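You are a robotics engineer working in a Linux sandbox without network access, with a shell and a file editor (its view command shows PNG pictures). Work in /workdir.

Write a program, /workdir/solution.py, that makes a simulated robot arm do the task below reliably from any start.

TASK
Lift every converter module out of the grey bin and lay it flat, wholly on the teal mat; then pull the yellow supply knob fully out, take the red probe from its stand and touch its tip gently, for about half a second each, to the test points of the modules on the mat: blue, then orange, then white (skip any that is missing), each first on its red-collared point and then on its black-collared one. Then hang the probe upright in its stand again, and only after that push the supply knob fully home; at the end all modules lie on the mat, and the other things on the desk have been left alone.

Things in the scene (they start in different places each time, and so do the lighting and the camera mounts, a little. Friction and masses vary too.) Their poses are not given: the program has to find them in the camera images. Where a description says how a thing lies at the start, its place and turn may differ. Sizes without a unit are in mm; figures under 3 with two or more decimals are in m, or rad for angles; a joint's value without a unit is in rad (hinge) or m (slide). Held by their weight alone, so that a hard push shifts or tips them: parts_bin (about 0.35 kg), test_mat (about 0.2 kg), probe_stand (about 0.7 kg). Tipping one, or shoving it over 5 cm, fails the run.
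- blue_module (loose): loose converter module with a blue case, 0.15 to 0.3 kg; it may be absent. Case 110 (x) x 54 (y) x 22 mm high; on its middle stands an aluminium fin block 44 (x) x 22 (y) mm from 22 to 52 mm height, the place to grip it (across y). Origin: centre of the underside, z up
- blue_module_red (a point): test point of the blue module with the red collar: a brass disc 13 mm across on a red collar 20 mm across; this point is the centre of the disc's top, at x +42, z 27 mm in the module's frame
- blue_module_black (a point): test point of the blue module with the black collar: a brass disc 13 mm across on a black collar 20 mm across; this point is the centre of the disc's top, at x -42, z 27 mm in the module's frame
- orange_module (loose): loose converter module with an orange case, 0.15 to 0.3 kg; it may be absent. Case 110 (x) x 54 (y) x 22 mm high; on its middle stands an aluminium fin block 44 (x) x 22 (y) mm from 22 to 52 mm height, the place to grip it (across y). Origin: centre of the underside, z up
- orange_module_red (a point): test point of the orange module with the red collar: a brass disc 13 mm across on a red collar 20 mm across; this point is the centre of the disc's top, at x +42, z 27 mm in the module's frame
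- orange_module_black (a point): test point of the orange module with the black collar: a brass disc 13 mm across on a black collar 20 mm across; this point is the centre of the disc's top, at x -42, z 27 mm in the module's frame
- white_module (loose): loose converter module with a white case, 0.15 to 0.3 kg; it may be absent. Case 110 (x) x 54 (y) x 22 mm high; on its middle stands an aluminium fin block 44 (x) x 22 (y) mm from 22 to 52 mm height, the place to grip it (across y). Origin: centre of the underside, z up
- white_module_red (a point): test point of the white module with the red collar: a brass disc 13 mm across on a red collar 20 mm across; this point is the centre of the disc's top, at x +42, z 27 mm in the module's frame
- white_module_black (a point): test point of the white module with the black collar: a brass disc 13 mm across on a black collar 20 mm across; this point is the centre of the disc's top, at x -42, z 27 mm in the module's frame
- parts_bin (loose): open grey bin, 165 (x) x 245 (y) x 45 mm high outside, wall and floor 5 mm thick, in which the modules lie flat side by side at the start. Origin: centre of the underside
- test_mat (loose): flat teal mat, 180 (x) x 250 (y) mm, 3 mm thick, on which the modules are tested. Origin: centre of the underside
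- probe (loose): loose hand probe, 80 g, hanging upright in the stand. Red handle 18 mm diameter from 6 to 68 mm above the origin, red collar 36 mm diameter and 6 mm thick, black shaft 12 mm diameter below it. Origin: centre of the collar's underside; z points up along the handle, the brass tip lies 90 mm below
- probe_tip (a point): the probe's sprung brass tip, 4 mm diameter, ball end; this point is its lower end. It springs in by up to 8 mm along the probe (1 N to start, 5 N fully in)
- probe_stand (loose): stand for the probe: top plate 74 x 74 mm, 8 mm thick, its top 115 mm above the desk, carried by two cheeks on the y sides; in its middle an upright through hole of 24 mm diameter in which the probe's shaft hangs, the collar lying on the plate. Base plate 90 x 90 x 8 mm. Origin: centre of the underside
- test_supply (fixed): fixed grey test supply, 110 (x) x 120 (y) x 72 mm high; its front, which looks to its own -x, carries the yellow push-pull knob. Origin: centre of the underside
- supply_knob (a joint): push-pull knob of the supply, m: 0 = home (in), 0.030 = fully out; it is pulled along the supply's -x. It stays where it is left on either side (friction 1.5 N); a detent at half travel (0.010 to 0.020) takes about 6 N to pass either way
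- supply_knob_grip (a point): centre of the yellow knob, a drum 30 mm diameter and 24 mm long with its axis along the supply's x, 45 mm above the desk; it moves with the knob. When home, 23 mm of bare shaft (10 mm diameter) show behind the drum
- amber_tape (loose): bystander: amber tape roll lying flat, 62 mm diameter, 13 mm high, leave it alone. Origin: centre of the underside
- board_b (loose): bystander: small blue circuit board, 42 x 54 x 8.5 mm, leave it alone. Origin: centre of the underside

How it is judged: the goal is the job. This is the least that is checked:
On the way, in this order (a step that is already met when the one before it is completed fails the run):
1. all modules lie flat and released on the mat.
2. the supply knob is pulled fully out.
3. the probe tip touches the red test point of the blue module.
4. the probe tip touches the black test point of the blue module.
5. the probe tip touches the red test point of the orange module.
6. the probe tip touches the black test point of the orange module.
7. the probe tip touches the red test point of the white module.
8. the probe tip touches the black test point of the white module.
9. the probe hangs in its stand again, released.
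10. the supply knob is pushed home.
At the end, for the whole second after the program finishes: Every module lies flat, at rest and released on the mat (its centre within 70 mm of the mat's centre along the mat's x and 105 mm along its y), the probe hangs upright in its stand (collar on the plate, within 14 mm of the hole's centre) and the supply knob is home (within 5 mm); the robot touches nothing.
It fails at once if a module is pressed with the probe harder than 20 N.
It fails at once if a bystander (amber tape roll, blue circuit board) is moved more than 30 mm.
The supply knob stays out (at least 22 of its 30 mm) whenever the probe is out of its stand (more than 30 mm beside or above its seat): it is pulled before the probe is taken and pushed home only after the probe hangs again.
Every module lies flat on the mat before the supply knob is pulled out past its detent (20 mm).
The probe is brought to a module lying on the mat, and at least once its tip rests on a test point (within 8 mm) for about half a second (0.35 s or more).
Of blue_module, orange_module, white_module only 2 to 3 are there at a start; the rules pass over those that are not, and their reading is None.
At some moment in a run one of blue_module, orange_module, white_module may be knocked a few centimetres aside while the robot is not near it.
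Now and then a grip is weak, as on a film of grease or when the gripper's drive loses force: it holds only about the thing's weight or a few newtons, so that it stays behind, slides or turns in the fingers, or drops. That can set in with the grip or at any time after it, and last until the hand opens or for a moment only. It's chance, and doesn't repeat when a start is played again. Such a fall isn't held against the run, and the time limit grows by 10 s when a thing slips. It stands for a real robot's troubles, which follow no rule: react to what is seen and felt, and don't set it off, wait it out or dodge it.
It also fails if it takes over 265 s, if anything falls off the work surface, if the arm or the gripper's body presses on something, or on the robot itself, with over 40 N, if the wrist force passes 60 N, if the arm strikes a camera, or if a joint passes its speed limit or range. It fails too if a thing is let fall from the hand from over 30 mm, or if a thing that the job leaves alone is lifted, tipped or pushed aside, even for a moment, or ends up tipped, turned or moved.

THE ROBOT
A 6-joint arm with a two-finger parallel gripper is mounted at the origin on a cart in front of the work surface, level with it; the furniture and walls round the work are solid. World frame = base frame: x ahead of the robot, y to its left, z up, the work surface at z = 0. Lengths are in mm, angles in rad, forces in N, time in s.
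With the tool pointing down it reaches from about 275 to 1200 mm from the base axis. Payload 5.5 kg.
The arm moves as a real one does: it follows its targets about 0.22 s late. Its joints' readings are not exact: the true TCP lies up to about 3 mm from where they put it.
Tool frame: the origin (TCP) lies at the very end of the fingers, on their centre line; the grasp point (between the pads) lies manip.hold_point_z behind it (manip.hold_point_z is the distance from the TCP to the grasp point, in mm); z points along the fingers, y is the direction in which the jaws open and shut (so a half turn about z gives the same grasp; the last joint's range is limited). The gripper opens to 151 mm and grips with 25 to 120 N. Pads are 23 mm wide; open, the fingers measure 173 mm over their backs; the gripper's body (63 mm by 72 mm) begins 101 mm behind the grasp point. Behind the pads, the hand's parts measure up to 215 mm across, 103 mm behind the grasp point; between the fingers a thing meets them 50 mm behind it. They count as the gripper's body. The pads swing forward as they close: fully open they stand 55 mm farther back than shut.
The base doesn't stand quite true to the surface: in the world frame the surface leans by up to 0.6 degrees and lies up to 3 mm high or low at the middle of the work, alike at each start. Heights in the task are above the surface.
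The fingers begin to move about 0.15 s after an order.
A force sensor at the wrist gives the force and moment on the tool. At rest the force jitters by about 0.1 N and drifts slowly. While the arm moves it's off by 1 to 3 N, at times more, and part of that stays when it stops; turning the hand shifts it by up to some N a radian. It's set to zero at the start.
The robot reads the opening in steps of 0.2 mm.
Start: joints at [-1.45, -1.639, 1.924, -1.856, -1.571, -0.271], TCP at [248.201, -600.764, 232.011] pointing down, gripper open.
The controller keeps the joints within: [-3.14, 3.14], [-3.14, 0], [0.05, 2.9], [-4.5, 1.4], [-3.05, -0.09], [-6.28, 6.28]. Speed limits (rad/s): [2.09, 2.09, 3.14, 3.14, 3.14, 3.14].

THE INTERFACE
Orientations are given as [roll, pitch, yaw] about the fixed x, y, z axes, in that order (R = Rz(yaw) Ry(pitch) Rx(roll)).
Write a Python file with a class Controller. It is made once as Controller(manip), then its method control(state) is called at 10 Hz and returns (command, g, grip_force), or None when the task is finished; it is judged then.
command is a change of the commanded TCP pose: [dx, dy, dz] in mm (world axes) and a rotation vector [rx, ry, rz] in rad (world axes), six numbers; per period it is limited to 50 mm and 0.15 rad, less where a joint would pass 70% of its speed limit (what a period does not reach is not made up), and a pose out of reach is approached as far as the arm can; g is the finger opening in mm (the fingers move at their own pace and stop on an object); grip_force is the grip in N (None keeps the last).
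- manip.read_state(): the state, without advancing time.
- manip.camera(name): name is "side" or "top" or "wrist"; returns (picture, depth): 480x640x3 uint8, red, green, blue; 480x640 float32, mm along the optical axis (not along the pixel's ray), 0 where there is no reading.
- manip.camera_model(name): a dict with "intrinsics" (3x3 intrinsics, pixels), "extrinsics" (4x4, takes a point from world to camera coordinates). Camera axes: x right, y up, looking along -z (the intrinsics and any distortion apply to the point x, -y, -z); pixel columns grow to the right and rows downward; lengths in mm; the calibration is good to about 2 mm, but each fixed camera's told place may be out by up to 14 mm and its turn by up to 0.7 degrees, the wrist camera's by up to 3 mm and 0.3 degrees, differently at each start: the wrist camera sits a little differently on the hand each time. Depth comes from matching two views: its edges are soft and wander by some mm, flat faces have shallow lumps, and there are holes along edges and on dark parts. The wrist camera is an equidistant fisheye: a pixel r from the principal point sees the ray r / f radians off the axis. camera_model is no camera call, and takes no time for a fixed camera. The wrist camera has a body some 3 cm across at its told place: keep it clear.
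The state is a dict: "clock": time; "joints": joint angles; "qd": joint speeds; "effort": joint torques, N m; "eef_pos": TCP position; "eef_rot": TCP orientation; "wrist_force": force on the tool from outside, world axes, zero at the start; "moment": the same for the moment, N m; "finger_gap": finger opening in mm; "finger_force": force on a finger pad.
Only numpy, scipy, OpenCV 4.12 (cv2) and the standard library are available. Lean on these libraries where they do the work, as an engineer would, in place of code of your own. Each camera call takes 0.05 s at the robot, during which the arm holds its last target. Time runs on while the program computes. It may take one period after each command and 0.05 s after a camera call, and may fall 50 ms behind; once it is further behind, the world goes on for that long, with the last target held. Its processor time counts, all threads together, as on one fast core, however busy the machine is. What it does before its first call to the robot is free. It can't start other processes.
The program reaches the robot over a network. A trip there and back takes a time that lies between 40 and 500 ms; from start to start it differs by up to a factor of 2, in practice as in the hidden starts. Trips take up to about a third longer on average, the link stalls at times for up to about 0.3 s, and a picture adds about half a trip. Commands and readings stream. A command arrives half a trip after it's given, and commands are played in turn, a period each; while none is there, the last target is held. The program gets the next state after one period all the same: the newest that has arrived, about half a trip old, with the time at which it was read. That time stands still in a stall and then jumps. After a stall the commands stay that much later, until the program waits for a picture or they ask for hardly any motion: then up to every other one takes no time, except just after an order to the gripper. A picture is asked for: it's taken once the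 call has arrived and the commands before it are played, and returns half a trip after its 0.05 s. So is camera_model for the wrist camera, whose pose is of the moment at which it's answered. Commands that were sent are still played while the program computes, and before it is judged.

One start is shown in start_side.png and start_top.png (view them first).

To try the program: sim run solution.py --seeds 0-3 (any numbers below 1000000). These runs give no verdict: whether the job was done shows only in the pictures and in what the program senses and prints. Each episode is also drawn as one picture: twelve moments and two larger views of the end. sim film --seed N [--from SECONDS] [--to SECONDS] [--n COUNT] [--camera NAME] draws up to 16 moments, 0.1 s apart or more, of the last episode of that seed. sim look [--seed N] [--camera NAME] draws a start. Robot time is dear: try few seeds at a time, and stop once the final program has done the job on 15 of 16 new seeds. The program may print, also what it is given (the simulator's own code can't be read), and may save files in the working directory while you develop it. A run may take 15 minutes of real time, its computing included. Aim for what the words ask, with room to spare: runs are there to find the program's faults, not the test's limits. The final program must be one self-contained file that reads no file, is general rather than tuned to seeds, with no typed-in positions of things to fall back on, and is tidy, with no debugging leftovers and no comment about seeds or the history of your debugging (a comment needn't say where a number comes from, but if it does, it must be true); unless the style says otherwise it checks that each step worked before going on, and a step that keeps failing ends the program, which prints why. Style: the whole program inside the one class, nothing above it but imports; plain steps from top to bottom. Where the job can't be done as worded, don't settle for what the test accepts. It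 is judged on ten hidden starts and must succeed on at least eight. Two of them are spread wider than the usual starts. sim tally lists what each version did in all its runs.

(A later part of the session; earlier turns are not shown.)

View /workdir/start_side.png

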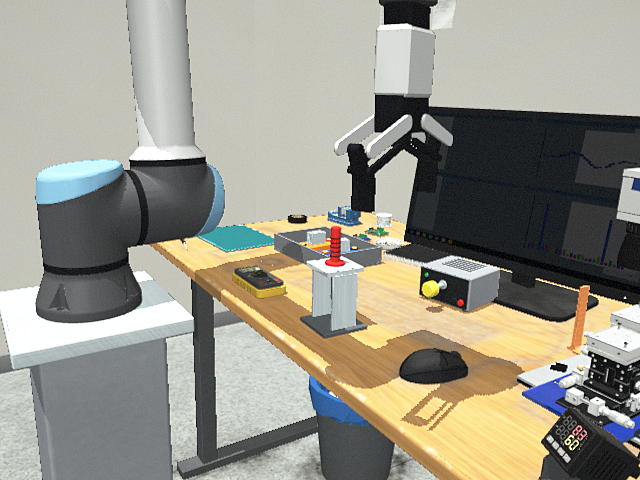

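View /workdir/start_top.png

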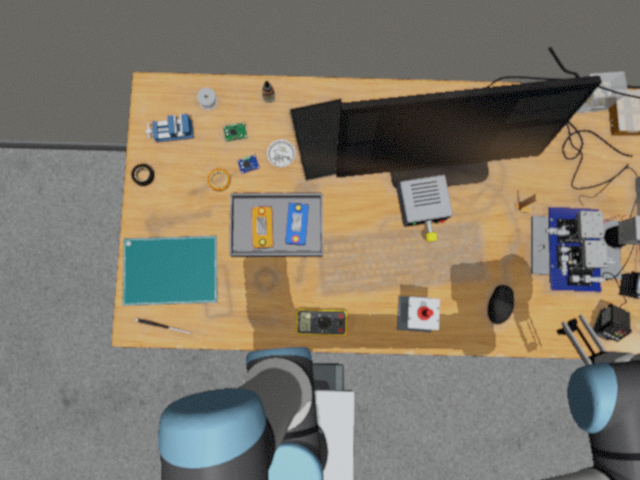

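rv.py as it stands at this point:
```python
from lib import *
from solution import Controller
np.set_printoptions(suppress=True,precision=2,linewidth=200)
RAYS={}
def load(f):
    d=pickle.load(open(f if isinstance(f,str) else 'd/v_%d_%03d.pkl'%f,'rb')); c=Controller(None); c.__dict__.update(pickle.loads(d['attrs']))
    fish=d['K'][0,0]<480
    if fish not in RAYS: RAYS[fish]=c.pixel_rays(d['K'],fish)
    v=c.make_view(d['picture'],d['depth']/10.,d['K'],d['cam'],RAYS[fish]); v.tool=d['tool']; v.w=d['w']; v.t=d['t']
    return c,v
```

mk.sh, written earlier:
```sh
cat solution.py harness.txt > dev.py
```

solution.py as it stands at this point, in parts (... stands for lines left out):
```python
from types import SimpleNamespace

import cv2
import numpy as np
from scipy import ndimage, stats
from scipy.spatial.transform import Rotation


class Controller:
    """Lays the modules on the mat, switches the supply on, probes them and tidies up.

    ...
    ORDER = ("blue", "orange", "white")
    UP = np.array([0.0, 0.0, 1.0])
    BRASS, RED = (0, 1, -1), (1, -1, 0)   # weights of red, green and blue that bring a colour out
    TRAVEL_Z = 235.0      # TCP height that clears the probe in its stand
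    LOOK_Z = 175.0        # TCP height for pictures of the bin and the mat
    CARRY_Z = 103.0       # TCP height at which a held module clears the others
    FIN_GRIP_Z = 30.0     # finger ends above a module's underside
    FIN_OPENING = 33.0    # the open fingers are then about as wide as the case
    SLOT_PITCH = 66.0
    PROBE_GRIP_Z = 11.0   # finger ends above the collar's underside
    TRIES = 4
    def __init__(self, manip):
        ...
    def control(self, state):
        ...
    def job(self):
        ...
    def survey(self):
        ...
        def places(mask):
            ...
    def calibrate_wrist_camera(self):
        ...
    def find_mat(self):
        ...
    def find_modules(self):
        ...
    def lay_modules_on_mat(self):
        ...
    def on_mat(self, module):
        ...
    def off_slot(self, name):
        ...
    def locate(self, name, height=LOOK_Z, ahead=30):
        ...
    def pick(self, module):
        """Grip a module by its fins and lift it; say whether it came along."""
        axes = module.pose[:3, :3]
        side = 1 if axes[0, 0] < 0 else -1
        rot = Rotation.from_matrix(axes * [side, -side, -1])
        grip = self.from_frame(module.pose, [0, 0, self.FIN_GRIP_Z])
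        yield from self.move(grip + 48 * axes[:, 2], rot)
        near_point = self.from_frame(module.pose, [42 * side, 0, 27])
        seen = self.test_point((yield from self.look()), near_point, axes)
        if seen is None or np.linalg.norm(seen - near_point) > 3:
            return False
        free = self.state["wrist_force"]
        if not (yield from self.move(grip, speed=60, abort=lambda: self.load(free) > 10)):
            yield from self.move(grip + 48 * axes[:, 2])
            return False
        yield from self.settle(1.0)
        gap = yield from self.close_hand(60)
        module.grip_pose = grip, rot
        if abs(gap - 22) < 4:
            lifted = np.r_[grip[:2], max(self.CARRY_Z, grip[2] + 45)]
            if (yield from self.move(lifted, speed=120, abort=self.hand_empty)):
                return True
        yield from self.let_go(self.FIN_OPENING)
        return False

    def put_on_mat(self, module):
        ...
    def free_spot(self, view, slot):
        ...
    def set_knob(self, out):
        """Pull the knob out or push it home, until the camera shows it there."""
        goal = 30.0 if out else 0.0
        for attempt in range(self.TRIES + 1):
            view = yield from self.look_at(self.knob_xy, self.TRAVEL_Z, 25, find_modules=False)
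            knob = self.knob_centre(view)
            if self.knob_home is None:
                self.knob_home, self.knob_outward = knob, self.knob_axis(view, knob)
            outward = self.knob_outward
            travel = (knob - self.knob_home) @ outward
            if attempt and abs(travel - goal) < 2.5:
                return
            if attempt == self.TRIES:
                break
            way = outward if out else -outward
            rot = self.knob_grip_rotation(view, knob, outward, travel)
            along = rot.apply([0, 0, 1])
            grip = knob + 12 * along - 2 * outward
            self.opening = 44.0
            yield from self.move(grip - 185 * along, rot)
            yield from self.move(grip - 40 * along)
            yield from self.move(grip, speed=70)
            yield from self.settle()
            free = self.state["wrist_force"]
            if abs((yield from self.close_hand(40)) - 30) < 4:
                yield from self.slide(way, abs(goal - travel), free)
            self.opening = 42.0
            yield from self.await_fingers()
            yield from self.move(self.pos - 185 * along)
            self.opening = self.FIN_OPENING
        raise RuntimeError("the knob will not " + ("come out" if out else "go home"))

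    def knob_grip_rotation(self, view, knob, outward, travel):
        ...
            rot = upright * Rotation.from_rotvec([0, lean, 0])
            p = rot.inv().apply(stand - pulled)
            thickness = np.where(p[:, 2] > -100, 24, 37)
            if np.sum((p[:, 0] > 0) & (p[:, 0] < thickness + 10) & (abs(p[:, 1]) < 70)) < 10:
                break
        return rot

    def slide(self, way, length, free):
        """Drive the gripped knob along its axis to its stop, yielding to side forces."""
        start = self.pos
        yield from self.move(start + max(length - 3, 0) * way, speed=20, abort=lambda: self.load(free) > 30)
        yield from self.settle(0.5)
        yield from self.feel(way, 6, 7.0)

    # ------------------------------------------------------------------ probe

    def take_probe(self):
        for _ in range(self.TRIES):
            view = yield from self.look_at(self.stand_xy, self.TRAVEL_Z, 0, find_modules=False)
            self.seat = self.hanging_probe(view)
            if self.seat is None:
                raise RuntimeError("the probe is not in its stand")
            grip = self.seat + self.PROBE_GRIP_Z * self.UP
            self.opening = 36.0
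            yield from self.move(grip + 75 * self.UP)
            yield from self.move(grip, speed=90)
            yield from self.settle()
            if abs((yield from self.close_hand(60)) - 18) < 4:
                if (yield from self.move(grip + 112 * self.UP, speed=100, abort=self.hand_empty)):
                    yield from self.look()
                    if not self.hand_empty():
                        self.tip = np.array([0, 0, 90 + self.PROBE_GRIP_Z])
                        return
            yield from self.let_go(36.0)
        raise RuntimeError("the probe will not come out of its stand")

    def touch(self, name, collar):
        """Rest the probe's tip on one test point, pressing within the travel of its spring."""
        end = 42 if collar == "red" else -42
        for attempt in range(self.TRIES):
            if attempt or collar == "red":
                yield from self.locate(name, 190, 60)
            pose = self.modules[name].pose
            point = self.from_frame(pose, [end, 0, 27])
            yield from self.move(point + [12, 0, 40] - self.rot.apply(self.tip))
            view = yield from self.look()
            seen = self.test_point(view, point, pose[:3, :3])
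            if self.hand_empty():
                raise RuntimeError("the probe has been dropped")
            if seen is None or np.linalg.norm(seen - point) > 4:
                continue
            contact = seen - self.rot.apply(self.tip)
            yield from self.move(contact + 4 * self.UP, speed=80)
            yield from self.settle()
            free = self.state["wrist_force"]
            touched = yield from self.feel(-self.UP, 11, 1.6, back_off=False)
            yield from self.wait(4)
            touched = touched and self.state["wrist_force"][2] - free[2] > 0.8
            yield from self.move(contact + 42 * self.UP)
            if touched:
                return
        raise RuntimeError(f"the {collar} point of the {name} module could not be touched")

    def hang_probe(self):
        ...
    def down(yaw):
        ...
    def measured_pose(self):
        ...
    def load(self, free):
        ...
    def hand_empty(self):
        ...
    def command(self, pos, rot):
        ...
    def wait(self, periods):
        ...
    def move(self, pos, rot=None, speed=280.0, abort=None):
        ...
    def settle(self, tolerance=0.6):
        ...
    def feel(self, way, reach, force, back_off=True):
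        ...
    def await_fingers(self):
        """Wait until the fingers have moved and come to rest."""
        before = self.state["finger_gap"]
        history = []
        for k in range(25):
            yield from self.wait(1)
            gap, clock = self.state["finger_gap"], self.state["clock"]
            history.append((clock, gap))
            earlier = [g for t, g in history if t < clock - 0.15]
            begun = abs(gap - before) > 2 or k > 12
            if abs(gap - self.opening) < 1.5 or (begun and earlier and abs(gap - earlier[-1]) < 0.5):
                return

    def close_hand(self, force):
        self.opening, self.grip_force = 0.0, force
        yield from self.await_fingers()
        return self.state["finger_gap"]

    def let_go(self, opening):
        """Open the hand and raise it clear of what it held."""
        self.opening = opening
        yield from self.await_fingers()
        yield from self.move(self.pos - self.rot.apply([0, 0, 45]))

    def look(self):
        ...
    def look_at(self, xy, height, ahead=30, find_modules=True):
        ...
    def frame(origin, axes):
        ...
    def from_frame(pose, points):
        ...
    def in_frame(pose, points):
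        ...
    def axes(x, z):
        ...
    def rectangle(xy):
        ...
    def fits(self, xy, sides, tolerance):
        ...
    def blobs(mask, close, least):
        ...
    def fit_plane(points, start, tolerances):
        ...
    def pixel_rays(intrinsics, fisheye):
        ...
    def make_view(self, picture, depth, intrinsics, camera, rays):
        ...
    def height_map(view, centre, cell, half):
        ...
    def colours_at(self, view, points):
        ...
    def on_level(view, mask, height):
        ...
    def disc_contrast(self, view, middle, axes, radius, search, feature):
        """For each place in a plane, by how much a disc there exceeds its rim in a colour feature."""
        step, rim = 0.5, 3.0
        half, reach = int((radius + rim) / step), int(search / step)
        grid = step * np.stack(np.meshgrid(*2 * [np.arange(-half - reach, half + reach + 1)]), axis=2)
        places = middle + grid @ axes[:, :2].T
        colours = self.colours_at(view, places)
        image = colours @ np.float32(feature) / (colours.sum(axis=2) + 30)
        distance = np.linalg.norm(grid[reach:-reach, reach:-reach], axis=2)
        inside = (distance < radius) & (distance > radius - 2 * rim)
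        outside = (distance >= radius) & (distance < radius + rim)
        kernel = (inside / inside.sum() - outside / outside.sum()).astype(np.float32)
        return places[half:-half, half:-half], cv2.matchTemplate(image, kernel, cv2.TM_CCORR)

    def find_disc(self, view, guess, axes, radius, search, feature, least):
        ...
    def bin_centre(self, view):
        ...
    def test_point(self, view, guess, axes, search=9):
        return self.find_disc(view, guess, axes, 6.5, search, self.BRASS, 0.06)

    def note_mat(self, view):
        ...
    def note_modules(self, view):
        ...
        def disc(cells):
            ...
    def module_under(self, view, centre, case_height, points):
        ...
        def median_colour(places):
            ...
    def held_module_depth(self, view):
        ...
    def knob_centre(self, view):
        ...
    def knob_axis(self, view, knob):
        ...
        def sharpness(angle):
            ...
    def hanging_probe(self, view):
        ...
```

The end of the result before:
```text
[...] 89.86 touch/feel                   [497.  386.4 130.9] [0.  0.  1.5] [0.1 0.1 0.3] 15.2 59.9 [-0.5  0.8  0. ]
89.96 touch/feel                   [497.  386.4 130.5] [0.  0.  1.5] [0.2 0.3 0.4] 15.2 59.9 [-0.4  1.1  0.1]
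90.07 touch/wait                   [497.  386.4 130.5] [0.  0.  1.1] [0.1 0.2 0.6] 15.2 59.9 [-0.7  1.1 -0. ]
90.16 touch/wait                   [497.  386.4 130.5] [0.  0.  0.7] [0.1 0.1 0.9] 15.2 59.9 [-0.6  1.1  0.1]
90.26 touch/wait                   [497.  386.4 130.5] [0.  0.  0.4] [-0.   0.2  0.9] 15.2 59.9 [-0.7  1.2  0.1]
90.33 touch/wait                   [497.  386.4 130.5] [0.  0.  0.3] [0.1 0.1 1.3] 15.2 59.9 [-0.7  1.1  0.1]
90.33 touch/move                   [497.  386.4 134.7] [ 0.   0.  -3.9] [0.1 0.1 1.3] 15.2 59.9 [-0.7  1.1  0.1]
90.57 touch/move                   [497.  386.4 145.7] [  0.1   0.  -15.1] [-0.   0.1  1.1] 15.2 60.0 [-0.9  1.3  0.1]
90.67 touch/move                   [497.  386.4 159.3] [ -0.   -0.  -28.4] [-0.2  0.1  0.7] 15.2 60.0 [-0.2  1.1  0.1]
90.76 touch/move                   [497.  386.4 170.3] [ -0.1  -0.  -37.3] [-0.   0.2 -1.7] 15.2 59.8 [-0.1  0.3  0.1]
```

```bash
cd /workdir; python3 - <<'E'
exec(open('ed.py').read())
rep("image = colours @ np.float32(feature) / (colours.sum(axis=2) + 30)","image = np.maximum(colours @ np.float32(feature), 0) / (colours.sum(axis=2) + 30)")
rep("search, self.BRASS, 0.06)","search, self.BRASS, 0.045)")
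cut("    def close_hand","    def let_go",'''    def close_hand(self, width, force):
        """Close softly on a thing; say whether the fingers found it."""
        self.grip_force = force
        while self.opening > width - 5:
            self.opening -= 3.5
            yield from self.wait(1)
        self.opening = 0.0
        yield from self.await_fingers()
        return -6 < self.state["finger_gap"] - width < 3

''')
cut("        before = self.state[\"finger_gap\"]","    def close_hand",'''        history = []
        for _ in range(30):
            yield from self.wait(1)
            gap, clock = self.state["finger_gap"], self.state["clock"]
            history.append((clock, gap))
            earlier = [g for t, g in history if t < clock - 0.25]
            squeezing = self.opening < gap and (self.state["finger_force"] > 10 or len(history) > 10)
            if abs(gap - self.opening) < 1.5 or (squeezing and earlier and abs(gap - earlier[-1]) < 0.5):
                return

''')
rep('''        gap = yield from self.close_hand(60)
        module.grip_pose = grip, rot
        if abs(gap - 22) < 4:''','''        module.grip_pose = grip, rot
        if (yield from self.close_hand(22, 60)):''')
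rep("if abs((yield from self.close_hand(40)) - 30) < 4:","if (yield from self.close_hand(30, 40)):")
rep("if abs((yield from self.close_hand(60)) - 18) < 4:","if (yield from self.close_hand(18, 60)):")
cut("    def slide(","    # ------------------------------------------------------------------ probe",'''    def slide(self, way, length, free):
        """Give way to the side force of the grip, then drive the knob to its stop."""
        side = self.state["wrist_force"] - free
        start = self.pos + (side - (side @ way) * way) / self.STIFFNESS
        yield from self.move(start)
        if (yield from self.move(start + max(length - 3, 0) * way, speed=22, abort=lambda: self.load(free) > 30)):
            yield from self.settle(1.5)
            yield from self.feel(way, 6, 6.0)

''')
rep("    TRIES = 4","    STIFFNESS = 18.0      # of the arm, N/mm\n    TRIES = 4")
rep("yield from self.wait(4)","yield from self.wait(3)")
rep("from scipy import ndimage, stats","from scipy import ndimage, optimize")
s+='''
    def fit_probe(self, points, origin, axis):
        """Origin, axis and misfit of the handle and collar that best match some surface points."""
        across = self.axes(np.eye(3)[abs(axis).argmin()], axis)[:, :2]

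        def pose(change):
            turned = axis + across @ change[3:] / 50
            return origin + change[:3], turned / np.linalg.norm(turned)

        def distances(change):
            at, direction = pose(change)
            along = (points - at) @ direction
            radial = np.linalg.norm(np.cross(points - at, direction), axis=1)
            parts = []
            for radius, middle, half in ((9, 37, 31), (18, 3, 3)):
                beyond = np.array([radial - radius, abs(along - middle) - half])
                parts.append(np.linalg.norm(np.maximum(beyond, 0), axis=0) + np.minimum(beyond.max(axis=0), 0))
            return np.minimum(*parts)

        fit = optimize.least_squares(distances, np.zeros(5), loss="soft_l1", f_scale=0.7, max_nfev=40)
        return *pose(fit.x), abs(fit.fun).mean()

    @staticmethod
    def red_pixels(view):
        hue, sat, _ = cv2.split(view.hsv)
        return ndimage.binary_erosion(((hue < 7) | (hue > 170)) & (sat > 120)) & view.valid
'''
save()
E
python3 - <<'E'
from rv import *
import time
for f in sorted(glob.glob('d/v_*.pkl')):
    c,v=load(f)
    if not (v.w.startswith(('touch','hang_probe/look/','take_probe/look/'))): continue
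    p=c.in_frame(v.tool,v.points[c.red_pixels(v)]); p=p[(abs(p[:,1])<22)&(abs(p[:,0])<70)&(p[:,2]<50)]
    t=time.time();print(f,len(p),c.fit_probe(p[::4],np.array([0,0,11.]),np.array([0,0,-1.])),round(time.time()-t,3))
E
python3 an.py 53106 v 80 93 z
```

View /workdir/m.png

```text
d/v_21631_017.pkl 2596 (array([ 0.1 , -0.2 , 11.45]), array([-0.01,  0.01, -1.  ]), np.float64(0.8401414458322185)) 0.018
d/v_21631_018.pkl 3134 (array([ 0.35,  0.28, 11.41]), array([-0.01,  0.  , -1.  ]), np.float64(0.8419837390482882)) 0.009
d/v_21631_019.pkl 2769 (array([ 1.06,  0.44, 11.5 ]), array([-0.03,  0.  , -1.  ]), np.float64(0.788337503750073)) 0.008
d/v_21631_020.pkl 3113 (array([ 0.91, -0.56, 11.48]), array([-0.03,  0.02, -1.  ]), np.float64(0.9836630193698308)) 0.011
d/v_21631_021.pkl 2795 (array([ 0.38,  0.3 , 11.46]), array([-0.02,  0.  , -1.  ]), np.float64(0.7905616720849673)) 0.013
d/v_21631_022.pkl 3110 (array([ 1.12,  0.01, 11.55]), array([-0.03,  0.01, -1.  ]), np.float64(0.9438164907331175)) 0.017
d/v_21631_023.pkl 2817 (array([ 0.93,  0.13, 11.58]), array([-0.03,  0.01, -1.  ]), np.float64(0.8465650944389644)) 0.015
d/v_21631_024.pkl 3164 (array([ 0.75, -0.95, 11.5 ]), array([-0.02,  0.03, -1.  ]), np.float64(0.8838039903766255)) 0.01
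d/v_21631_025.pkl 2810 (array([ 0.47, -0.39, 11.4 ]), array([-0.02,  0.01, -1.  ]), np.float64(0.71493055861697)) 0.008
d/v_53106_020.pkl 3025 (array([-0.49,  0.25, 10.93]), array([ 0.  ,  0.01, -1.  ]), np.float64(0.6953837999212545)) 0.007
d/v_53106_021.pkl 2966 (array([-0.44,  0.27, 10.94]), array([ 0., -0., -1.]), np.float64(0.7463161183964989)) 0.008
d/v_53106_022.pkl 2950 (array([ 0.3 ,  0.12, 11.  ]), array([-0.01,  0.01, -1.  ]), np.float64(0.6106778048600745)) 0.006
d/v_53106_023.pkl 2927 (array([-0.08,  0.17, 11.01]), array([-0.01, -0.  , -1.  ]), np.float64(0.6736066140159368)) 0.007
d/v_53106_024.pkl 2971 (array([-0.41,  0.32, 10.92]), array([ 0.,  0., -1.]), np.float64(0.6955757549608975)) 0.007
d/v_53106_025.pkl 2976 (array([ 0.19,  0.49, 10.96]), array([-0.01, -0.  , -1.  ]), np.float64(0.7029150922310848)) 0.008
d/v_53106_026.pkl 2975 (array([-0.27,  0.09, 11.  ]), array([-0.,  0., -1.]), np.float64(0.7064194007736803)) 0.008
d/v_53106_027.pkl 2964 (array([-0.25, -0.11, 11.05]), array([-0.  ,  0.01, -1.  ]), np.float64(0.8430672943086233)) 0.007
d/v_53106_028.pkl 2999 (array([-0.39,  0.82, 10.9 ]), array([-0.  , -0.01, -1.  ]), np.float64(0.7061012995399233)) 0.007
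d/v_53106_029.pkl 2968 (array([-0.17,  0.72, 10.99]), array([-0.01, -0.01, -1.  ]), np.float64(0.7220710463044017)) 0.006
d/v_53106_030.pkl 3037 (array([-0.36, -0.03, 10.94]), array([ 0.  ,  0.01, -1.  ]), np.float64(0.7533248259691063)) 0.011
```

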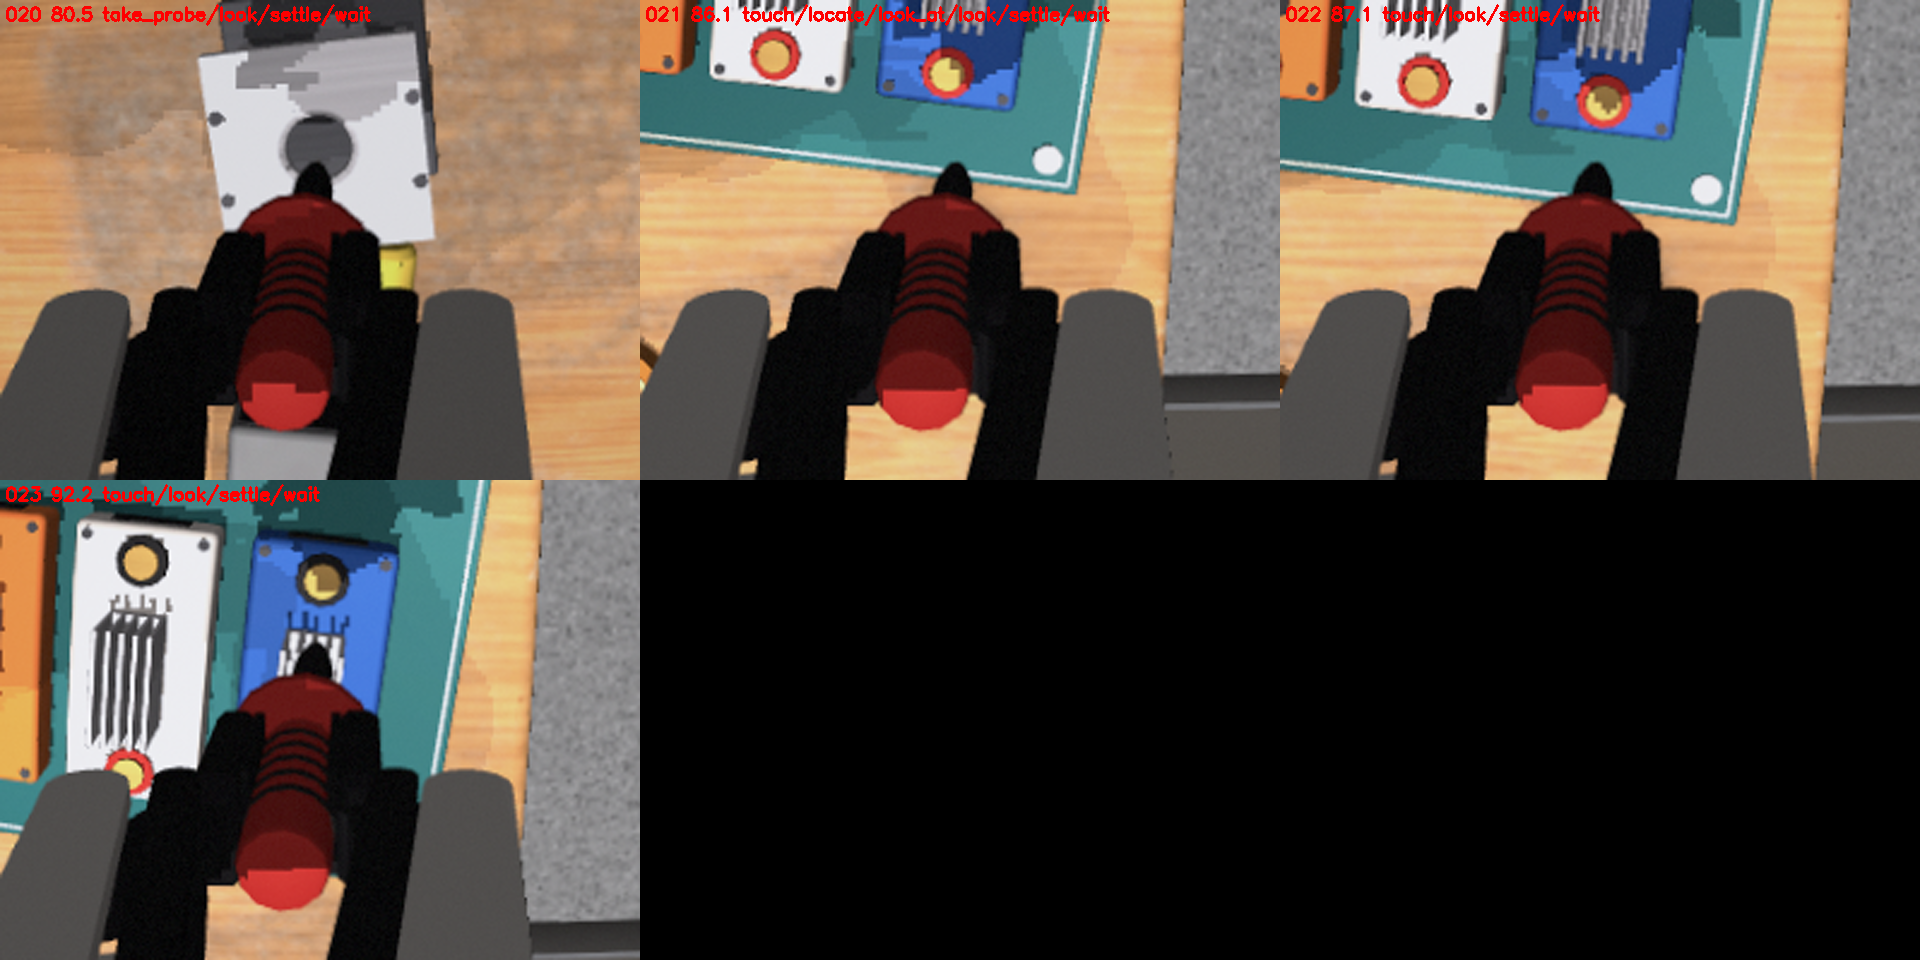

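```bash
cd /workdir; cat > ev.py <<'E'
import sys
from rv import *
for id in sys.argv[1:]:
    L=pickle.load(open(f'd/run_{id}.pkl','rb')); print('==',id,L[-1][0]['clock'].__round__())
    # grips
    i=0
    while i<len(L):
        if L[i][4]==0:
            j=i
            while j<len(L) and L[j][4]==0: j+=1
            seg=L[min(i+6,j-1):j]; ff=[l[0]['finger_force'] for l in seg]; g=[l[0]['finger_gap'] for l in seg]
            F=max(np.linalg.norm(l[0]['wrist_force']) for l in L[i-5:j+4])
            print('  grip %.1f-%.1f %-26s ff %.0f..%.0f gap %.1f..%.1f F %.0f'%(L[i][0]['clock'],L[j-1][0]['clock'],'/'.join(L[i][1].split('/')[:2]),min(ff),max(ff),min(g),max(g),F)); i=j
        i+=1
    s=''
    for f in sorted(glob.glob(f'd/v_{id}_*.pkl')):
        c,v=load(f)
        if 'put_on_mat/look' in v.w: c.state={'finger_gap':19}; s+=' hang%.0f:%s'%(v.t,np.round(c.held_module_depth(v) or -1,1))
        if 'set_knob' in v.w and c.knob_home is not None: s+=' knob%.0f:%.1f'%(v.t,(c.knob_centre(v)-c.knob_home)@c.knob_outward)
        if v.w.startswith(('touch/look/','hang_probe/look/','take_probe/look/')):
            p=c.in_frame(v.tool,v.points[c.red_pixels(v)]); p=p[(abs(p[:,1])<22)&(abs(p[:,0])<70)&(p[:,2]<50)]
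            if len(p)>100: o,a,e=c.fit_probe(p[::4],np.array([0,0,11.]),np.array([0,0,-1.])); s+=' p%.0f:(%.1f %.1f %.2f)'%(v.t,o[0],o[2],a[0])
    print('  ',s, 'mount',c.mount[:2,3])
E
sh mk.sh; sim run dev.py --seeds 40-45 | tee out.txt; python3 ev.py $(grep -o 'id [0-9]*' out.txt | cut -c4-)
```

```text
seed 40: ran (121.89 s, 0.15 s of it while the program computed)
  peaks (forces smoothed over 0.04 s; joint_speed as a share of its limit): {'wrist_N': 18.49, 'joint_speed': 0.37}
  printed:
    id 28187
    Done at 121 s
seed 41: ran (145.12 s, 0.86 s of it while the program computed)
  peaks (forces smoothed over 0.04 s; joint_speed as a share of its limit): {'wrist_N': 23.97, 'joint_speed': 0.37}
  printed:
    id 14602
    Done at 144 s
seed 42: ran (170.46 s, 0.44 s of it while the program computed)
  peaks (forces smoothed over 0.04 s; joint_speed as a share of its limit): {'wrist_N': 20.86, 'joint_speed': 0.37}
  printed:
    id 80527
    Done at 169 s
seed 43: ran (171.31 s, 0.45 s of it while the program computed)
  peaks (forces smoothed over 0.04 s; joint_speed as a share of its limit): {'wrist_N': 20.13, 'joint_speed': 0.37}
  printed:
    id 872
    Done at 170 s
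seed 44: ran (113.02 s, 0.34 s of it while the program computed)
  peaks (forces smoothed over 0.04 s; joint_speed as a share of its limit): {'wrist_N': 19.69, 'joint_speed': 0.37}
  printed:
    id 93696
    Done at 112 s
seed 45: ran (109.68 s, 0.2 s of it while the program computed)
  peaks (forces smoothed over 0.04 s; joint_speed as a share of its limit): {'wrist_N': 16.03, 'joint_speed': 0.37}
  printed:
    id 9716
    Stopped at 108 s: the knob will not come out
seed 40 drawn, picture: /workdir/pics/film_30_40.png
seed 41 drawn, picture: /workdir/pics/film_30_41.png
seed 42 drawn, picture: /workdir/pics/film_30_42.png
seed 43 drawn, picture: /workdir/pics/film_30_43.png
seed 44 drawn, picture: /workdir/pics/film_30_44.png
seed 45 drawn, picture: /workdir/pics/film_30_45.png
6 run
== 28187 121
  grip 18.6-25.9 lay_modules_on_mat/pick    ff 60..61 gap 18.8..18.8 F 11
  grip 35.3-43.2 lay_modules_on_mat/pick    ff 7..66 gap 18.2..21.7 F 19
  grip 53.6-57.6 set_knob/close_hand        ff 40..42 gap 27.5..27.5 F 18
  grip 65.4-101.6 take_probe/close_hand      ff 60..60 gap 15.2..15.2 F 9
  grip 109.1-113.2 set_knob/close_hand        ff 40..41 gap 27.5..27.5 F 18
    hang22:31.1 hang40:34.2 knob60:28.8 p68:(1.0 12.7 -0.02) p74:(0.5 12.6 -0.01) p79:(0.4 12.6 -0.01) p85:(0.9 12.7 -0.03) p90:(0.7 12.6 -0.01) p97:(0.7 12.7 -0.02) knob106:28.6 knob116:-0.9 mount [90.67 15.45]
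== 14602 144
  grip 16.7-18.3 lay_modules_on_mat/pick    ff 0..11 gap 0.0..21.5 F 8
  grip 28.3-34.9 lay_modules_on_mat/pick    ff 60..61 gap 18.8..18.8 F 11
  grip 44.6-51.1 lay_modules_on_mat/pick    ff 60..61 gap 18.8..18.8 F 11
  grip 60.7-67.6 lay_modules_on_mat/pick    ff 60..62 gap 18.8..18.8 F 9
  grip 75.7-79.3 set_knob/close_hand        ff 40..42 gap 27.5..27.6 F 15
  grip 87.0-127.7 take_probe/close_hand      ff 7..64 gap 15.2..17.7 F 24
  grip 134.9-138.9 set_knob/close_hand        ff 40..41 gap 27.6..27.6 F 17
    hang32:29.8 hang48:29.7 hang65:29.8 knob82:28.9 p90:(0.2 13.6 -0.00) p93:(0.1 13.6 -0.00) p97:(-0.3 13.5 0.00) p103:(1.0 13.8 -0.02) p107:(-0.0 13.6 -0.00) p113:(-0.2 13.5 0.00) p117:(-0.2 13.5 0.00) p123:(-0.2 13.5 0.00) knob131:28.7 knob141:-1.2 mount [89.67 12.78]
== 80527 169
  grip 16.6-23.5 lay_modules_on_mat/pick    ff 60..61 gap 18.8..18.8 F 17
  grip 31.7-37.7 lay_modules_on_mat/pick    ff 60..62 gap 18.8..18.8 F 14
  grip 47.7-54.0 lay_modules_on_mat/pick    ff 60..62 gap 18.8..18.8 F 13
  grip 63.5-70.3 lay_modules_on_mat/pick    ff 60..61 gap 18.8..18.8 F 10
  grip 79.9-87.0 lay_modules_on_mat/pick    ff 60..61 gap 18.8..18.8 F 11
  grip 95.7-99.7 set_knob/close_hand        ff 40..41 gap 27.5..27.5 F 16
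  grip 107.5-152.1 take_probe/close_hand      ff 59..60 gap 15.2..15.2 F 8
  grip 159.8-163.8 set_knob/close_hand        ff 40..41 gap 27.5..27.5 F 21
    hang20:30.6 hang34:30.7 hang51:30.6 hang67:30.7 hang84:30.7 knob102:29.6 p110:(0.2 11.2 -0.03) p114:(-0.5 11.1 -0.02) p119:(0.3 11.1 -0.03) p125:(-0.5 11.2 -0.01) p130:(-0.5 11.0 -0.02) p136:(-0.3 11.1 -0.02) p141:(-0.6 11.0 -0.01) p148:(-0.2 11.1 -0.02) knob156:29.8 knob166:-0.8 mount [89.99 14.19]
== 872 170
  grip 20.0-26.3 lay_modules_on_mat/pick    ff 60..61 gap 18.6..18.6 F 10
  grip 35.4-41.6 lay_modules_on_mat/pick    ff 60..61 gap 18.6..18.6 F 14
  grip 49.7-55.7 lay_modules_on_mat/pick    ff 60..61 gap 18.6..18.6 F 9
  grip 64.4-70.8 lay_modules_on_mat/pick    ff 60..61 gap 18.6..18.6 F 11
  grip 80.0-86.8 lay_modules_on_mat/pick    ff 60..62 gap 18.6..18.6 F 17
  grip 95.9-99.6 set_knob/close_hand        ff 40..42 gap 27.5..27.5 F 16
  grip 107.5-152.6 take_probe/close_hand      ff 59..60 gap 15.2..15.2 F 7
  grip 160.1-164.1 set_knob/close_hand        ff 40..41 gap 27.5..27.5 F 21
    hang23:30.8 hang38:31.0 hang52:30.9 hang67:31.1 hang83:31.1 knob102:29.5 p110:(-0.2 11.7 -0.01) p115:(-0.4 11.6 -0.01) p120:(0.2 11.9 -0.02) p126:(-0.2 11.7 -0.01) p131:(-0.2 11.8 -0.01) p137:(-0.3 11.8 -0.01) p142:(-0.5 11.8 -0.01) p148:(-0.2 11.8 -0.01) knob156:29.7 knob167:-1.2 mount [87.27 12.59]
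== 93696 112
  grip 17.2-24.2 lay_modules_on_mat/pick    ff 61..62 gap 18.4..18.4 F 21
  grip 33.7-40.8 lay_modules_on_mat/pick    ff 61..62 gap 18.4..18.4 F 21
  grip 48.9-53.2 set_knob/close_hand        ff 40..42 gap 27.3..27.3 F 17
  grip 61.2-95.3 take_probe/close_hand      ff 7..60 gap 15.2..17.7 F 8
  grip 102.6-106.6 set_knob/close_hand        ff 41..42 gap 27.3..27.3 F 20
    hang21:31.0 hang37:30.9 knob56:28.9 p65:(0.2 11.8 -0.01) p68:(0.3 12.0 -0.01) p73:(0.0 11.9 -0.00) p80:(0.2 11.9 -0.00) p84:(0.2 11.9 -0.01) p91:(0.4 11.9 -0.01) knob99:28.8 knob109:-0.8 mount [90.76 14.61]
== 9716 108
  grip 16.6-23.4 lay_modules_on_mat/pick    ff 60..61 gap 18.8..18.8 F 17
  grip 32.8-40.0 lay_modules_on_mat/pick    ff 60..62 gap 18.8..18.8 F 24
  grip 47.6-53.9 lay_modules_on_mat/pick    ff 60..62 gap 18.8..18.8 F 21
  grip 63.7-70.7 lay_modules_on_mat/pick    ff 60..61 gap 18.8..18.8 F 22
  grip 79.2-82.6 set_knob/close_hand        ff 40..41 gap 27.5..27.6 F 13
  grip 89.2-90.1 set_knob/close_hand        ff 40..40 gap 27.5..27.6 F 11
  grip 96.7-97.6 set_knob/close_hand        ff 40..40 gap 27.5..27.6 F 11
  grip 104.1-105.1 set_knob/close_hand        ff 40..40 gap 27.5..27.6 F 14
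    hang20:30.9 hang37:31.1 hang50:31.0 hang67:31.0 knob86:27.2 knob93:27.3 knob100:27.4 knob108:27.4 mount [91.33 12.48]
```

```bash
cd /workdir; python3 - <<'E'
from rv import *
for id in (28187,14602,93696):
    L=pickle.load(open(f'd/run_{id}.pkl','rb'));print(id)
    last=None
    for i,(st,w,p,q,g) in enumerate(L):
        k=g==0 and st['finger_force']<25
        if k!=last and g==0 or (k and i%8==0): print('%.1f'%st['clock'],w[-35:],p,st['wrist_force'],st['finger_gap'],round(st['finger_force'],1))
        last=k
for id in (80527,872,9716):
    for f in sorted(glob.glob(f'd/v_{id}_*.pkl')):
        c,v=load(f)
        if v.w.startswith('lay_modules_on_mat/look_at'):
            c.note_mat(v);c.note_modules(v)
            print(id,round(v.t),c.mat[:2,3],{n:(c.in_frame(c.mat,m.pose[:3,3]).round(1),round(c.off_slot(n))) for n,m in v.modules.items()})
E
python3 an.py 14602 s 3 | sed -n '/^ *8[0-9]\./,/^ *13/p' | awk '{print}' | grep -v 'gap 15.2 ff 60' | head -40
```

```text
28187
18.6 /pick/close_hand/await_fingers/wait [527.65   6.9   37.21] [-3.71 -0.58  1.93] 21.888 1.6
18.7 /pick/close_hand/await_fingers/wait [527.65   6.9   37.21] [-1.2   0.48  5.94] 20.16 38.1
35.3 /pick/close_hand/await_fingers/wait [ 576.06 -124.18   36.82] [-0.1  -0.09  0.13] 24.576 0.0
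35.4 /pick/close_hand/await_fingers/wait [ 576.06 -124.18   36.82] [-6.9   2.86 17.03] 20.736 28.0
35.7 /pick/close_hand/await_fingers/wait [ 576.06 -124.18   36.82] [ 0.61 -0.75  0.87] 21.504 8.9
35.9 /pick/close_hand/await_fingers/wait [ 576.06 -124.18   36.82] [ 0.34 -0.76  0.9 ] 21.696 8.0
36.7 lay_modules_on_mat/pick/move [ 576.06 -124.18   64.16] [ 0.16 -0.65 -1.07] 21.696 7.8
36.9 lay_modules_on_mat/pick/move [ 576.06 -124.18   86.45] [ 0.14 -0.54 -2.98] 18.24 64.3
53.6 _knob/close_hand/await_fingers/wait [ 568.03 -353.7    34.54] [-0.69 -1.65  0.69] 30.144000000000002 0.7
53.7 _knob/close_hand/await_fingers/wait [ 568.03 -353.7    34.54] [-0.99  1.43  7.11] 27.648 37.8
65.4 probe/close_hand/await_fingers/wait [ 408.84 -275.03  129.29] [ 0.11 -0.49  0.03] 18.432000000000002 0.1
65.5 probe/close_hand/await_fingers/wait [ 408.84 -275.03  129.29] [-0.36  0.33  4.11] 16.128 37.5
109.1 _knob/close_hand/await_fingers/wait [ 539.7  -350.21   34.55] [-2.13 -3.84  2.07] 29.568 6.0
109.2 _knob/close_hand/await_fingers/wait [ 539.7  -350.21   34.55] [-1.66 -0.73  5.71] 27.456 40.3
14602
16.7 /pick/close_hand/await_fingers/wait [582.59 189.29  37.07] [-0.43 -0.89  1.19] 22.464000000000002 0.5
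16.8 /pick/close_hand/await_fingers/wait [582.59 189.29  37.07] [-2.18 -0.74  6.94] 20.16 37.9
17.0 /pick/close_hand/await_fingers/wait [582.59 189.29  37.07] [0.49 0.14 0.57] 21.312 12.8
17.5 lay_modules_on_mat/pick/move [582.59 189.29  53.55] [ 0.28 -0.03 -1.13] 21.504 10.3
18.3 lay_modules_on_mat/pick/move/move [582.66 189.29  65.46] [-0.02  0.05  1.06] 0.0 0.0
28.3 /pick/close_hand/await_fingers/wait [582.93 190.33  37.18] [-0.03 -0.16  0.19] 22.656 0.0
28.4 /pick/close_hand/await_fingers/wait [582.93 190.33  37.18] [-1.97 -0.85  6.45] 20.16 37.6
44.6 /pick/close_hand/await_fingers/wait [584.93 264.29  37.  ] [-0.17 -1.29  0.91] 22.464000000000002 0.5
44.7 /pick/close_hand/await_fingers/wait [584.93 264.29  37.  ] [-2.   -1.3   6.66] 20.16 37.9
60.7 /pick/close_hand/await_fingers/wait [583.36 342.86  37.06] [-0.28 -0.96  0.85] 22.464000000000002 0.4
60.8 /pick/close_hand/await_fingers/wait [583.36 342.86  37.06] [-1.27 -0.84  5.3 ] 20.16 37.8
75.7 _knob/close_hand/await_fingers/wait [ 581.59 -327.87   33.78] [-1.63 -5.25  1.74] 29.568 6.0
75.8 _knob/close_hand/await_fingers/wait [ 581.59 -327.87   33.78] [-1.27 -1.65  4.84] 27.648 39.1
87.0 probe/close_hand/await_fingers/wait [ 456.71 -390.27  127.72] [ 0.02 -0.09  0.  ] 18.624000000000002 0.1
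87.0 probe/close_hand/await_fingers/wait [ 456.71 -390.27  127.72] [-0.29  0.6   4.34] 16.128 35.5
88.3 take_probe/move [ 456.71 -390.27  183.72] [-0.27 -0.22 -0.84] 17.663999999999998 6.6
88.3 take_probe/move [ 456.71 -390.27  193.44] [-0.18 -0.21 -1.32] 15.168000000000001 60.8
134.9 _knob/close_hand/await_fingers/wait [ 552.95 -328.21   33.73] [-0.4  -6.66 -1.64] 30.144000000000002 3.2
135.0 _knob/close_hand/await_fingers/wait [ 552.95 -328.21   33.73] [-1.09 -5.4   3.74] 27.648 39.1
93696
17.2 /pick/close_hand/await_fingers/wait [543.3  240.51  40.43] [ 2.19 -1.41  1.8 ] 21.888 2.0
17.3 /pick/close_hand/await_fingers/wait [543.3  240.51  40.43] [-5.43 -2.12 20.15] 19.584 44.5
33.7 /pick/close_hand/await_fingers/wait [552.01 351.71  40.4 ] [ 0.25 -5.75  1.55] 21.888 1.1
33.8 /pick/close_hand/await_fingers/wait [552.01 351.71  40.4 ] [-5.78 -2.11 20.06] 19.584 44.4
48.9 _knob/close_hand/await_fingers/wait [ 564.14 -327.97   37.56] [-2.43 -5.71  2.1 ] 30.720000000000002 3.2
49.0 _knob/close_hand/await_fingers/wait [ 564.14 -327.97   37.56] [-2.57 -4.75  8.06] 28.032 27.0
61.2 probe/close_hand/await_fingers/wait [ 447.11 -338.01  131.85] [-0.21 -1.54  0.99] 17.856 0.6
61.3 probe/close_hand/await_fingers/wait [ 447.11 -338.01  131.85] [-0.26 -0.09  4.01] 16.128 37.5
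61.5 probe/close_hand/await_fingers/wait [ 447.11 -338.01  131.85] [ 0.11 -0.81 -1.05] 16.896 19.0
62.1 probe/close_hand/await_fingers/wait [ 447.11 -338.01  131.85] [ 0.44 -1.42  4.13] 15.168000000000001 60.0
102.6 _knob/close_hand/await_fingers/wait [ 535.57 -324.66   37.53] [-2.85 -9.17  0.63] 29.568 5.4
102.7 _knob/close_hand/await_fingers/wait [ 535.57 -324.66   37.53] [-2.35 -5.19  5.93] 27.264 41.4
80527 26 [ 562.93 -103.76] {'blue': (array([ -0.2, -79.9,   0.2]), 14)}
80527 41 [ 563.16 -104.16] {}
80527 57 [ 563.63 -104.4 ] {'blue': (array([  0.1, -73.2,   0.4]), 7)}
80527 73 [ 563.57 -104.41] {'blue': (array([  0.1, -73.4,   0.4]), 8), 'orange': (array([ 0.2, -4.8,  0. ]), 5)}
80527 90 [ 563.53 -104.68] {'blue': (array([  0.2, -73.2,   0.4]), 7), 'white': (array([ 0.7, 61. ,  0.3]), 5), 'orange': (array([ 0.2, -4.7,  0.1]), 5)}
80527 169 [ 563.49 -104.24] {'blue': (array([  0.3, -73.4,   0.5]), 8), 'orange': (array([ 0.1, -5. ,  0. ]), 5), 'white': (array([ 0.6, 60.9,  0.3]), 5)}
872 29 [529.09  33.3 ] {}
872 44 [529.48  33.27] {'white': (array([ -0.1, -76.7,   0. ]), 11)}
872 58 [529.73  33.19] {'white': (array([ -0.5, -74.7,   0.1]), 9)}
872 73 [529.59  33.05] {'white': (array([ -0.4, -74.4,   0.1]), 8), 'orange': (array([-19.3,   1.3,   0.2]), 1)}
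872 90 [529.51  32.76] {'blue': (array([ 1.7, 66.5, -0.1]), 1), 'white': (array([ -0.2, -74.7,   0.1]), 9), 'orange': (array([-19.5,   1.5,   0.1]), 2)}
872 170 [529.56  33.24] {'white': (array([ -0.3, -74.4,   0.1]), 8), 'blue': (array([ 1.7, 66.5,  0. ]), 1), 'orange': (array([-19.2,   1.3,   0.1]), 2)}
9716 26 [563.56 -65.16] {'blue': (array([ -4.5, -63.7,   0.2]), 2)}
9716 42 [563.81 -65.17] {'blue': (array([ -19.5, -103.4,    0.2]), 38), 'white': (array([-19.4,   1.1,   0.1]), 1)}
9716 57 [563.62 -65.28] {'blue': (array([  0.3, -74.7,   0.2]), 9), 'white': (array([-19.3,   1.2,   0.1]), 1)}
9716 73 [563.73 -65.74] {'blue': (array([  0.2, -74.8,   0.3]), 9), 'orange': (array([ 0.9, 63.3,  0.1]), 3), 'white': (array([-19.3,   1.3,   0.1]), 2)}
  80.8  0.4 set_knob/look_at/move                      [ 589.2 -323.   235. ] Fmax [ 0.2 -0.   1.3] gap 33.0 ff 0
  81.3  0.6 set_knob/look_at/look                      [ 589.2 -323.   235. ] Fmax [-1.4 -0.  -0.4] gap 33.0 ff 0
  82.2  0.8 take_probe/look_at/move                    [ 457.1 -390.5  235. ] Fmax [1.5 0.4 0. ] gap 33.0 ff 0
  83.1  0.6 take_probe/look_at/look                    [ 457.1 -390.5  235. ] Fmax [-0.9 -1.2  0.6] gap 33.0 ff 0
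  84.0  1.7 take_probe/move                            [ 456.7 -390.3  127.7] Fmax [-0.1 -0.2  0.9] gap 35.9 ff 0
  85.8  0.4 take_probe/settle/wait                     [ 456.7 -390.3  127.7] Fmax [-0.2 -0.3 -0.4] gap 35.9 ff 0
  86.3  0.6 take_probe/close_hand/wait                 [ 456.7 -390.3  127.7] Fmax [ 0.2 -0.5 -0.1] gap 22.3 ff 0
  87.5  1.7 take_probe/move                            [ 456.7 -390.3  239.7] Fmax [-0.4  0.2  5.5] gap 15.2 ff 61
  89.2  0.3 take_probe/look/settle                     [ 456.7 -390.3  239.7] Fmax [ 0.  -0.5 -0.7] gap 15.2 ff 61
  89.7  0.0 take_probe/look/wait                       [ 456.7 -390.3  239.7] Fmax [ 0.1 -0.2 -0.7] gap 15.2 ff 61
  89.9  2.4 touch/locate/look_at                       [ 601.4 -203.   190. ] Fmax [-1.2 -1.5 -0.3] gap 15.2 ff 61
  92.6  0.3 touch/move                                 [ 596.3 -201.5  172.3] Fmax [-0.  -0.2 -0.7] gap 15.2 ff 61
  92.9  0.4 touch/look/settle                          [ 596.3 -201.5  172.3] Fmax [ 0.  -0.3 -1.1] gap 15.2 ff 61
  93.4  0.0 touch/look/wait                            [ 596.3 -201.5  172.3] Fmax [ 0.1 -0.3 -0.9] gap 15.2 ff 61
  93.6  0.7 touch/move                                 [ 584.3 -201.5  136.3] Fmax [-0.1  0.3 -1.1] gap 15.2 ff 61
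  94.4  0.3 touch/settle/wait                          [ 584.3 -201.5  136.3] Fmax [-0.1 -0.3 -1.2] gap 15.2 ff 61
  94.8  0.4 touch/feel                                 [ 584.3 -201.5  134.3] Fmax [-0.1 -0.  -0.8] gap 15.2 ff 61
  95.3  0.2 touch/wait                                 [ 584.3 -201.5  134.3] Fmax [-0.  0.  1.] gap 15.2 ff 61
  95.6  0.9 touch/move                                 [ 512.3 -203.3  172.4] Fmax [ 0.4 -0.1 -1.9] gap 15.2 ff 61
  96.6  0.6 touch/look/settle                          [ 512.3 -203.3  172.4] Fmax [ 0.1 -0.9 -1.3] gap 15.2 ff 61
  97.3  0.0 touch/look/wait                            [ 512.3 -203.3  172.4] Fmax [-0.1 -0.3 -0.7] gap 15.2 ff 61
  97.6  0.7 touch/move                                 [ 500.3 -204.3  136.4] Fmax [-0.5 -0.2 -0.7] gap 15.2 ff 61
  98.4  0.3 touch/settle/wait                          [ 500.3 -204.3  136.4] Fmax [ 0.1 -0.3 -1.1] gap 15.2 ff 61
  98.8  1.0 touch/feel                                 [ 500.3 -204.3  132. ] Fmax [0.1 0.2 1.9] gap 15.2 ff 62
  99.9  0.2 touch/wait                                 [ 500.3 -204.3  132. ] Fmax [-0.1  0.3  2.4] gap 15.2 ff 62
 100.2  0.4 touch/move                                 [ 500.3 -204.3  174.4] Fmax [0.2 0.3 2.6] gap 15.2 ff 61
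 100.7  1.4 touch/locate/look_at                       [ 601.3 -132.8  190. ] Fmax [-0.7 -1.  -1.6] gap 15.2 ff 61
 102.3  0.2 touch/move                                 [ 594.7 -131.8  172.8] Fmax [-0.3 -0.4 -1.1] gap 15.2 ff 61
 102.6  0.4 touch/look/settle                          [ 594.7 -131.8  172.8] Fmax [-0.5 -0.1 -1.3] gap 15.2 ff 61
 103.1  0.0 touch/look/wait                            [ 594.7 -131.8  172.8] Fmax [-0.1 -0.3 -0.9] gap 15.2 ff 61
 103.4  0.7 touch/move                                 [ 582.7 -132.3  136.8] Fmax [-0.1 -0.4 -0.9] gap 15.2 ff 61
 104.2  0.3 touch/settle/wait                          [ 582.7 -132.3  136.8] Fmax [-0.5 -0.6 -1.2] gap 15.2 ff 61
 104.6  0.5 touch/feel                                 [ 582.7 -132.3  134.4] Fmax [ 0.  -0.3 -0.9] gap 15.2 ff 61
 105.2  0.2 touch/wait                                 [ 582.7 -132.3  134.4] Fmax [-0.1 -0.   1.1] gap 15.2 ff 61
 105.5  1.0 touch/move                                 [ 510.8 -133.7  172.9] Fmax [-0.2 -1.2 -1.5] gap 15.2 ff 61
 106.6  0.4 touch/look/settle                          [ 510.8 -133.7  172.9] Fmax [-1.8 -0.2 -1.2] gap 15.2 ff 61
 107.1  0.0 touch/look/wait                            [ 510.8 -133.7  172.9] Fmax [-0.1 -0.1 -0.8] gap 15.2 ff 61
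 107.3  0.7 touch/move                                 [ 498.3 -134.7  136.9] Fmax [-0.4 -0.3 -1.1] gap 15.2 ff 61
 108.0  0.4 touch/settle/wait                          [ 498.3 -134.7  136.9] Fmax [-0.1 -0.3 -1.1] gap 15.2 ff 61
 108.5  0.8 touch/feel                                 [ 498.3 -134.7  133.3] Fmax [-0.1  0.3  1.6] gap 15.2 ff 61
```

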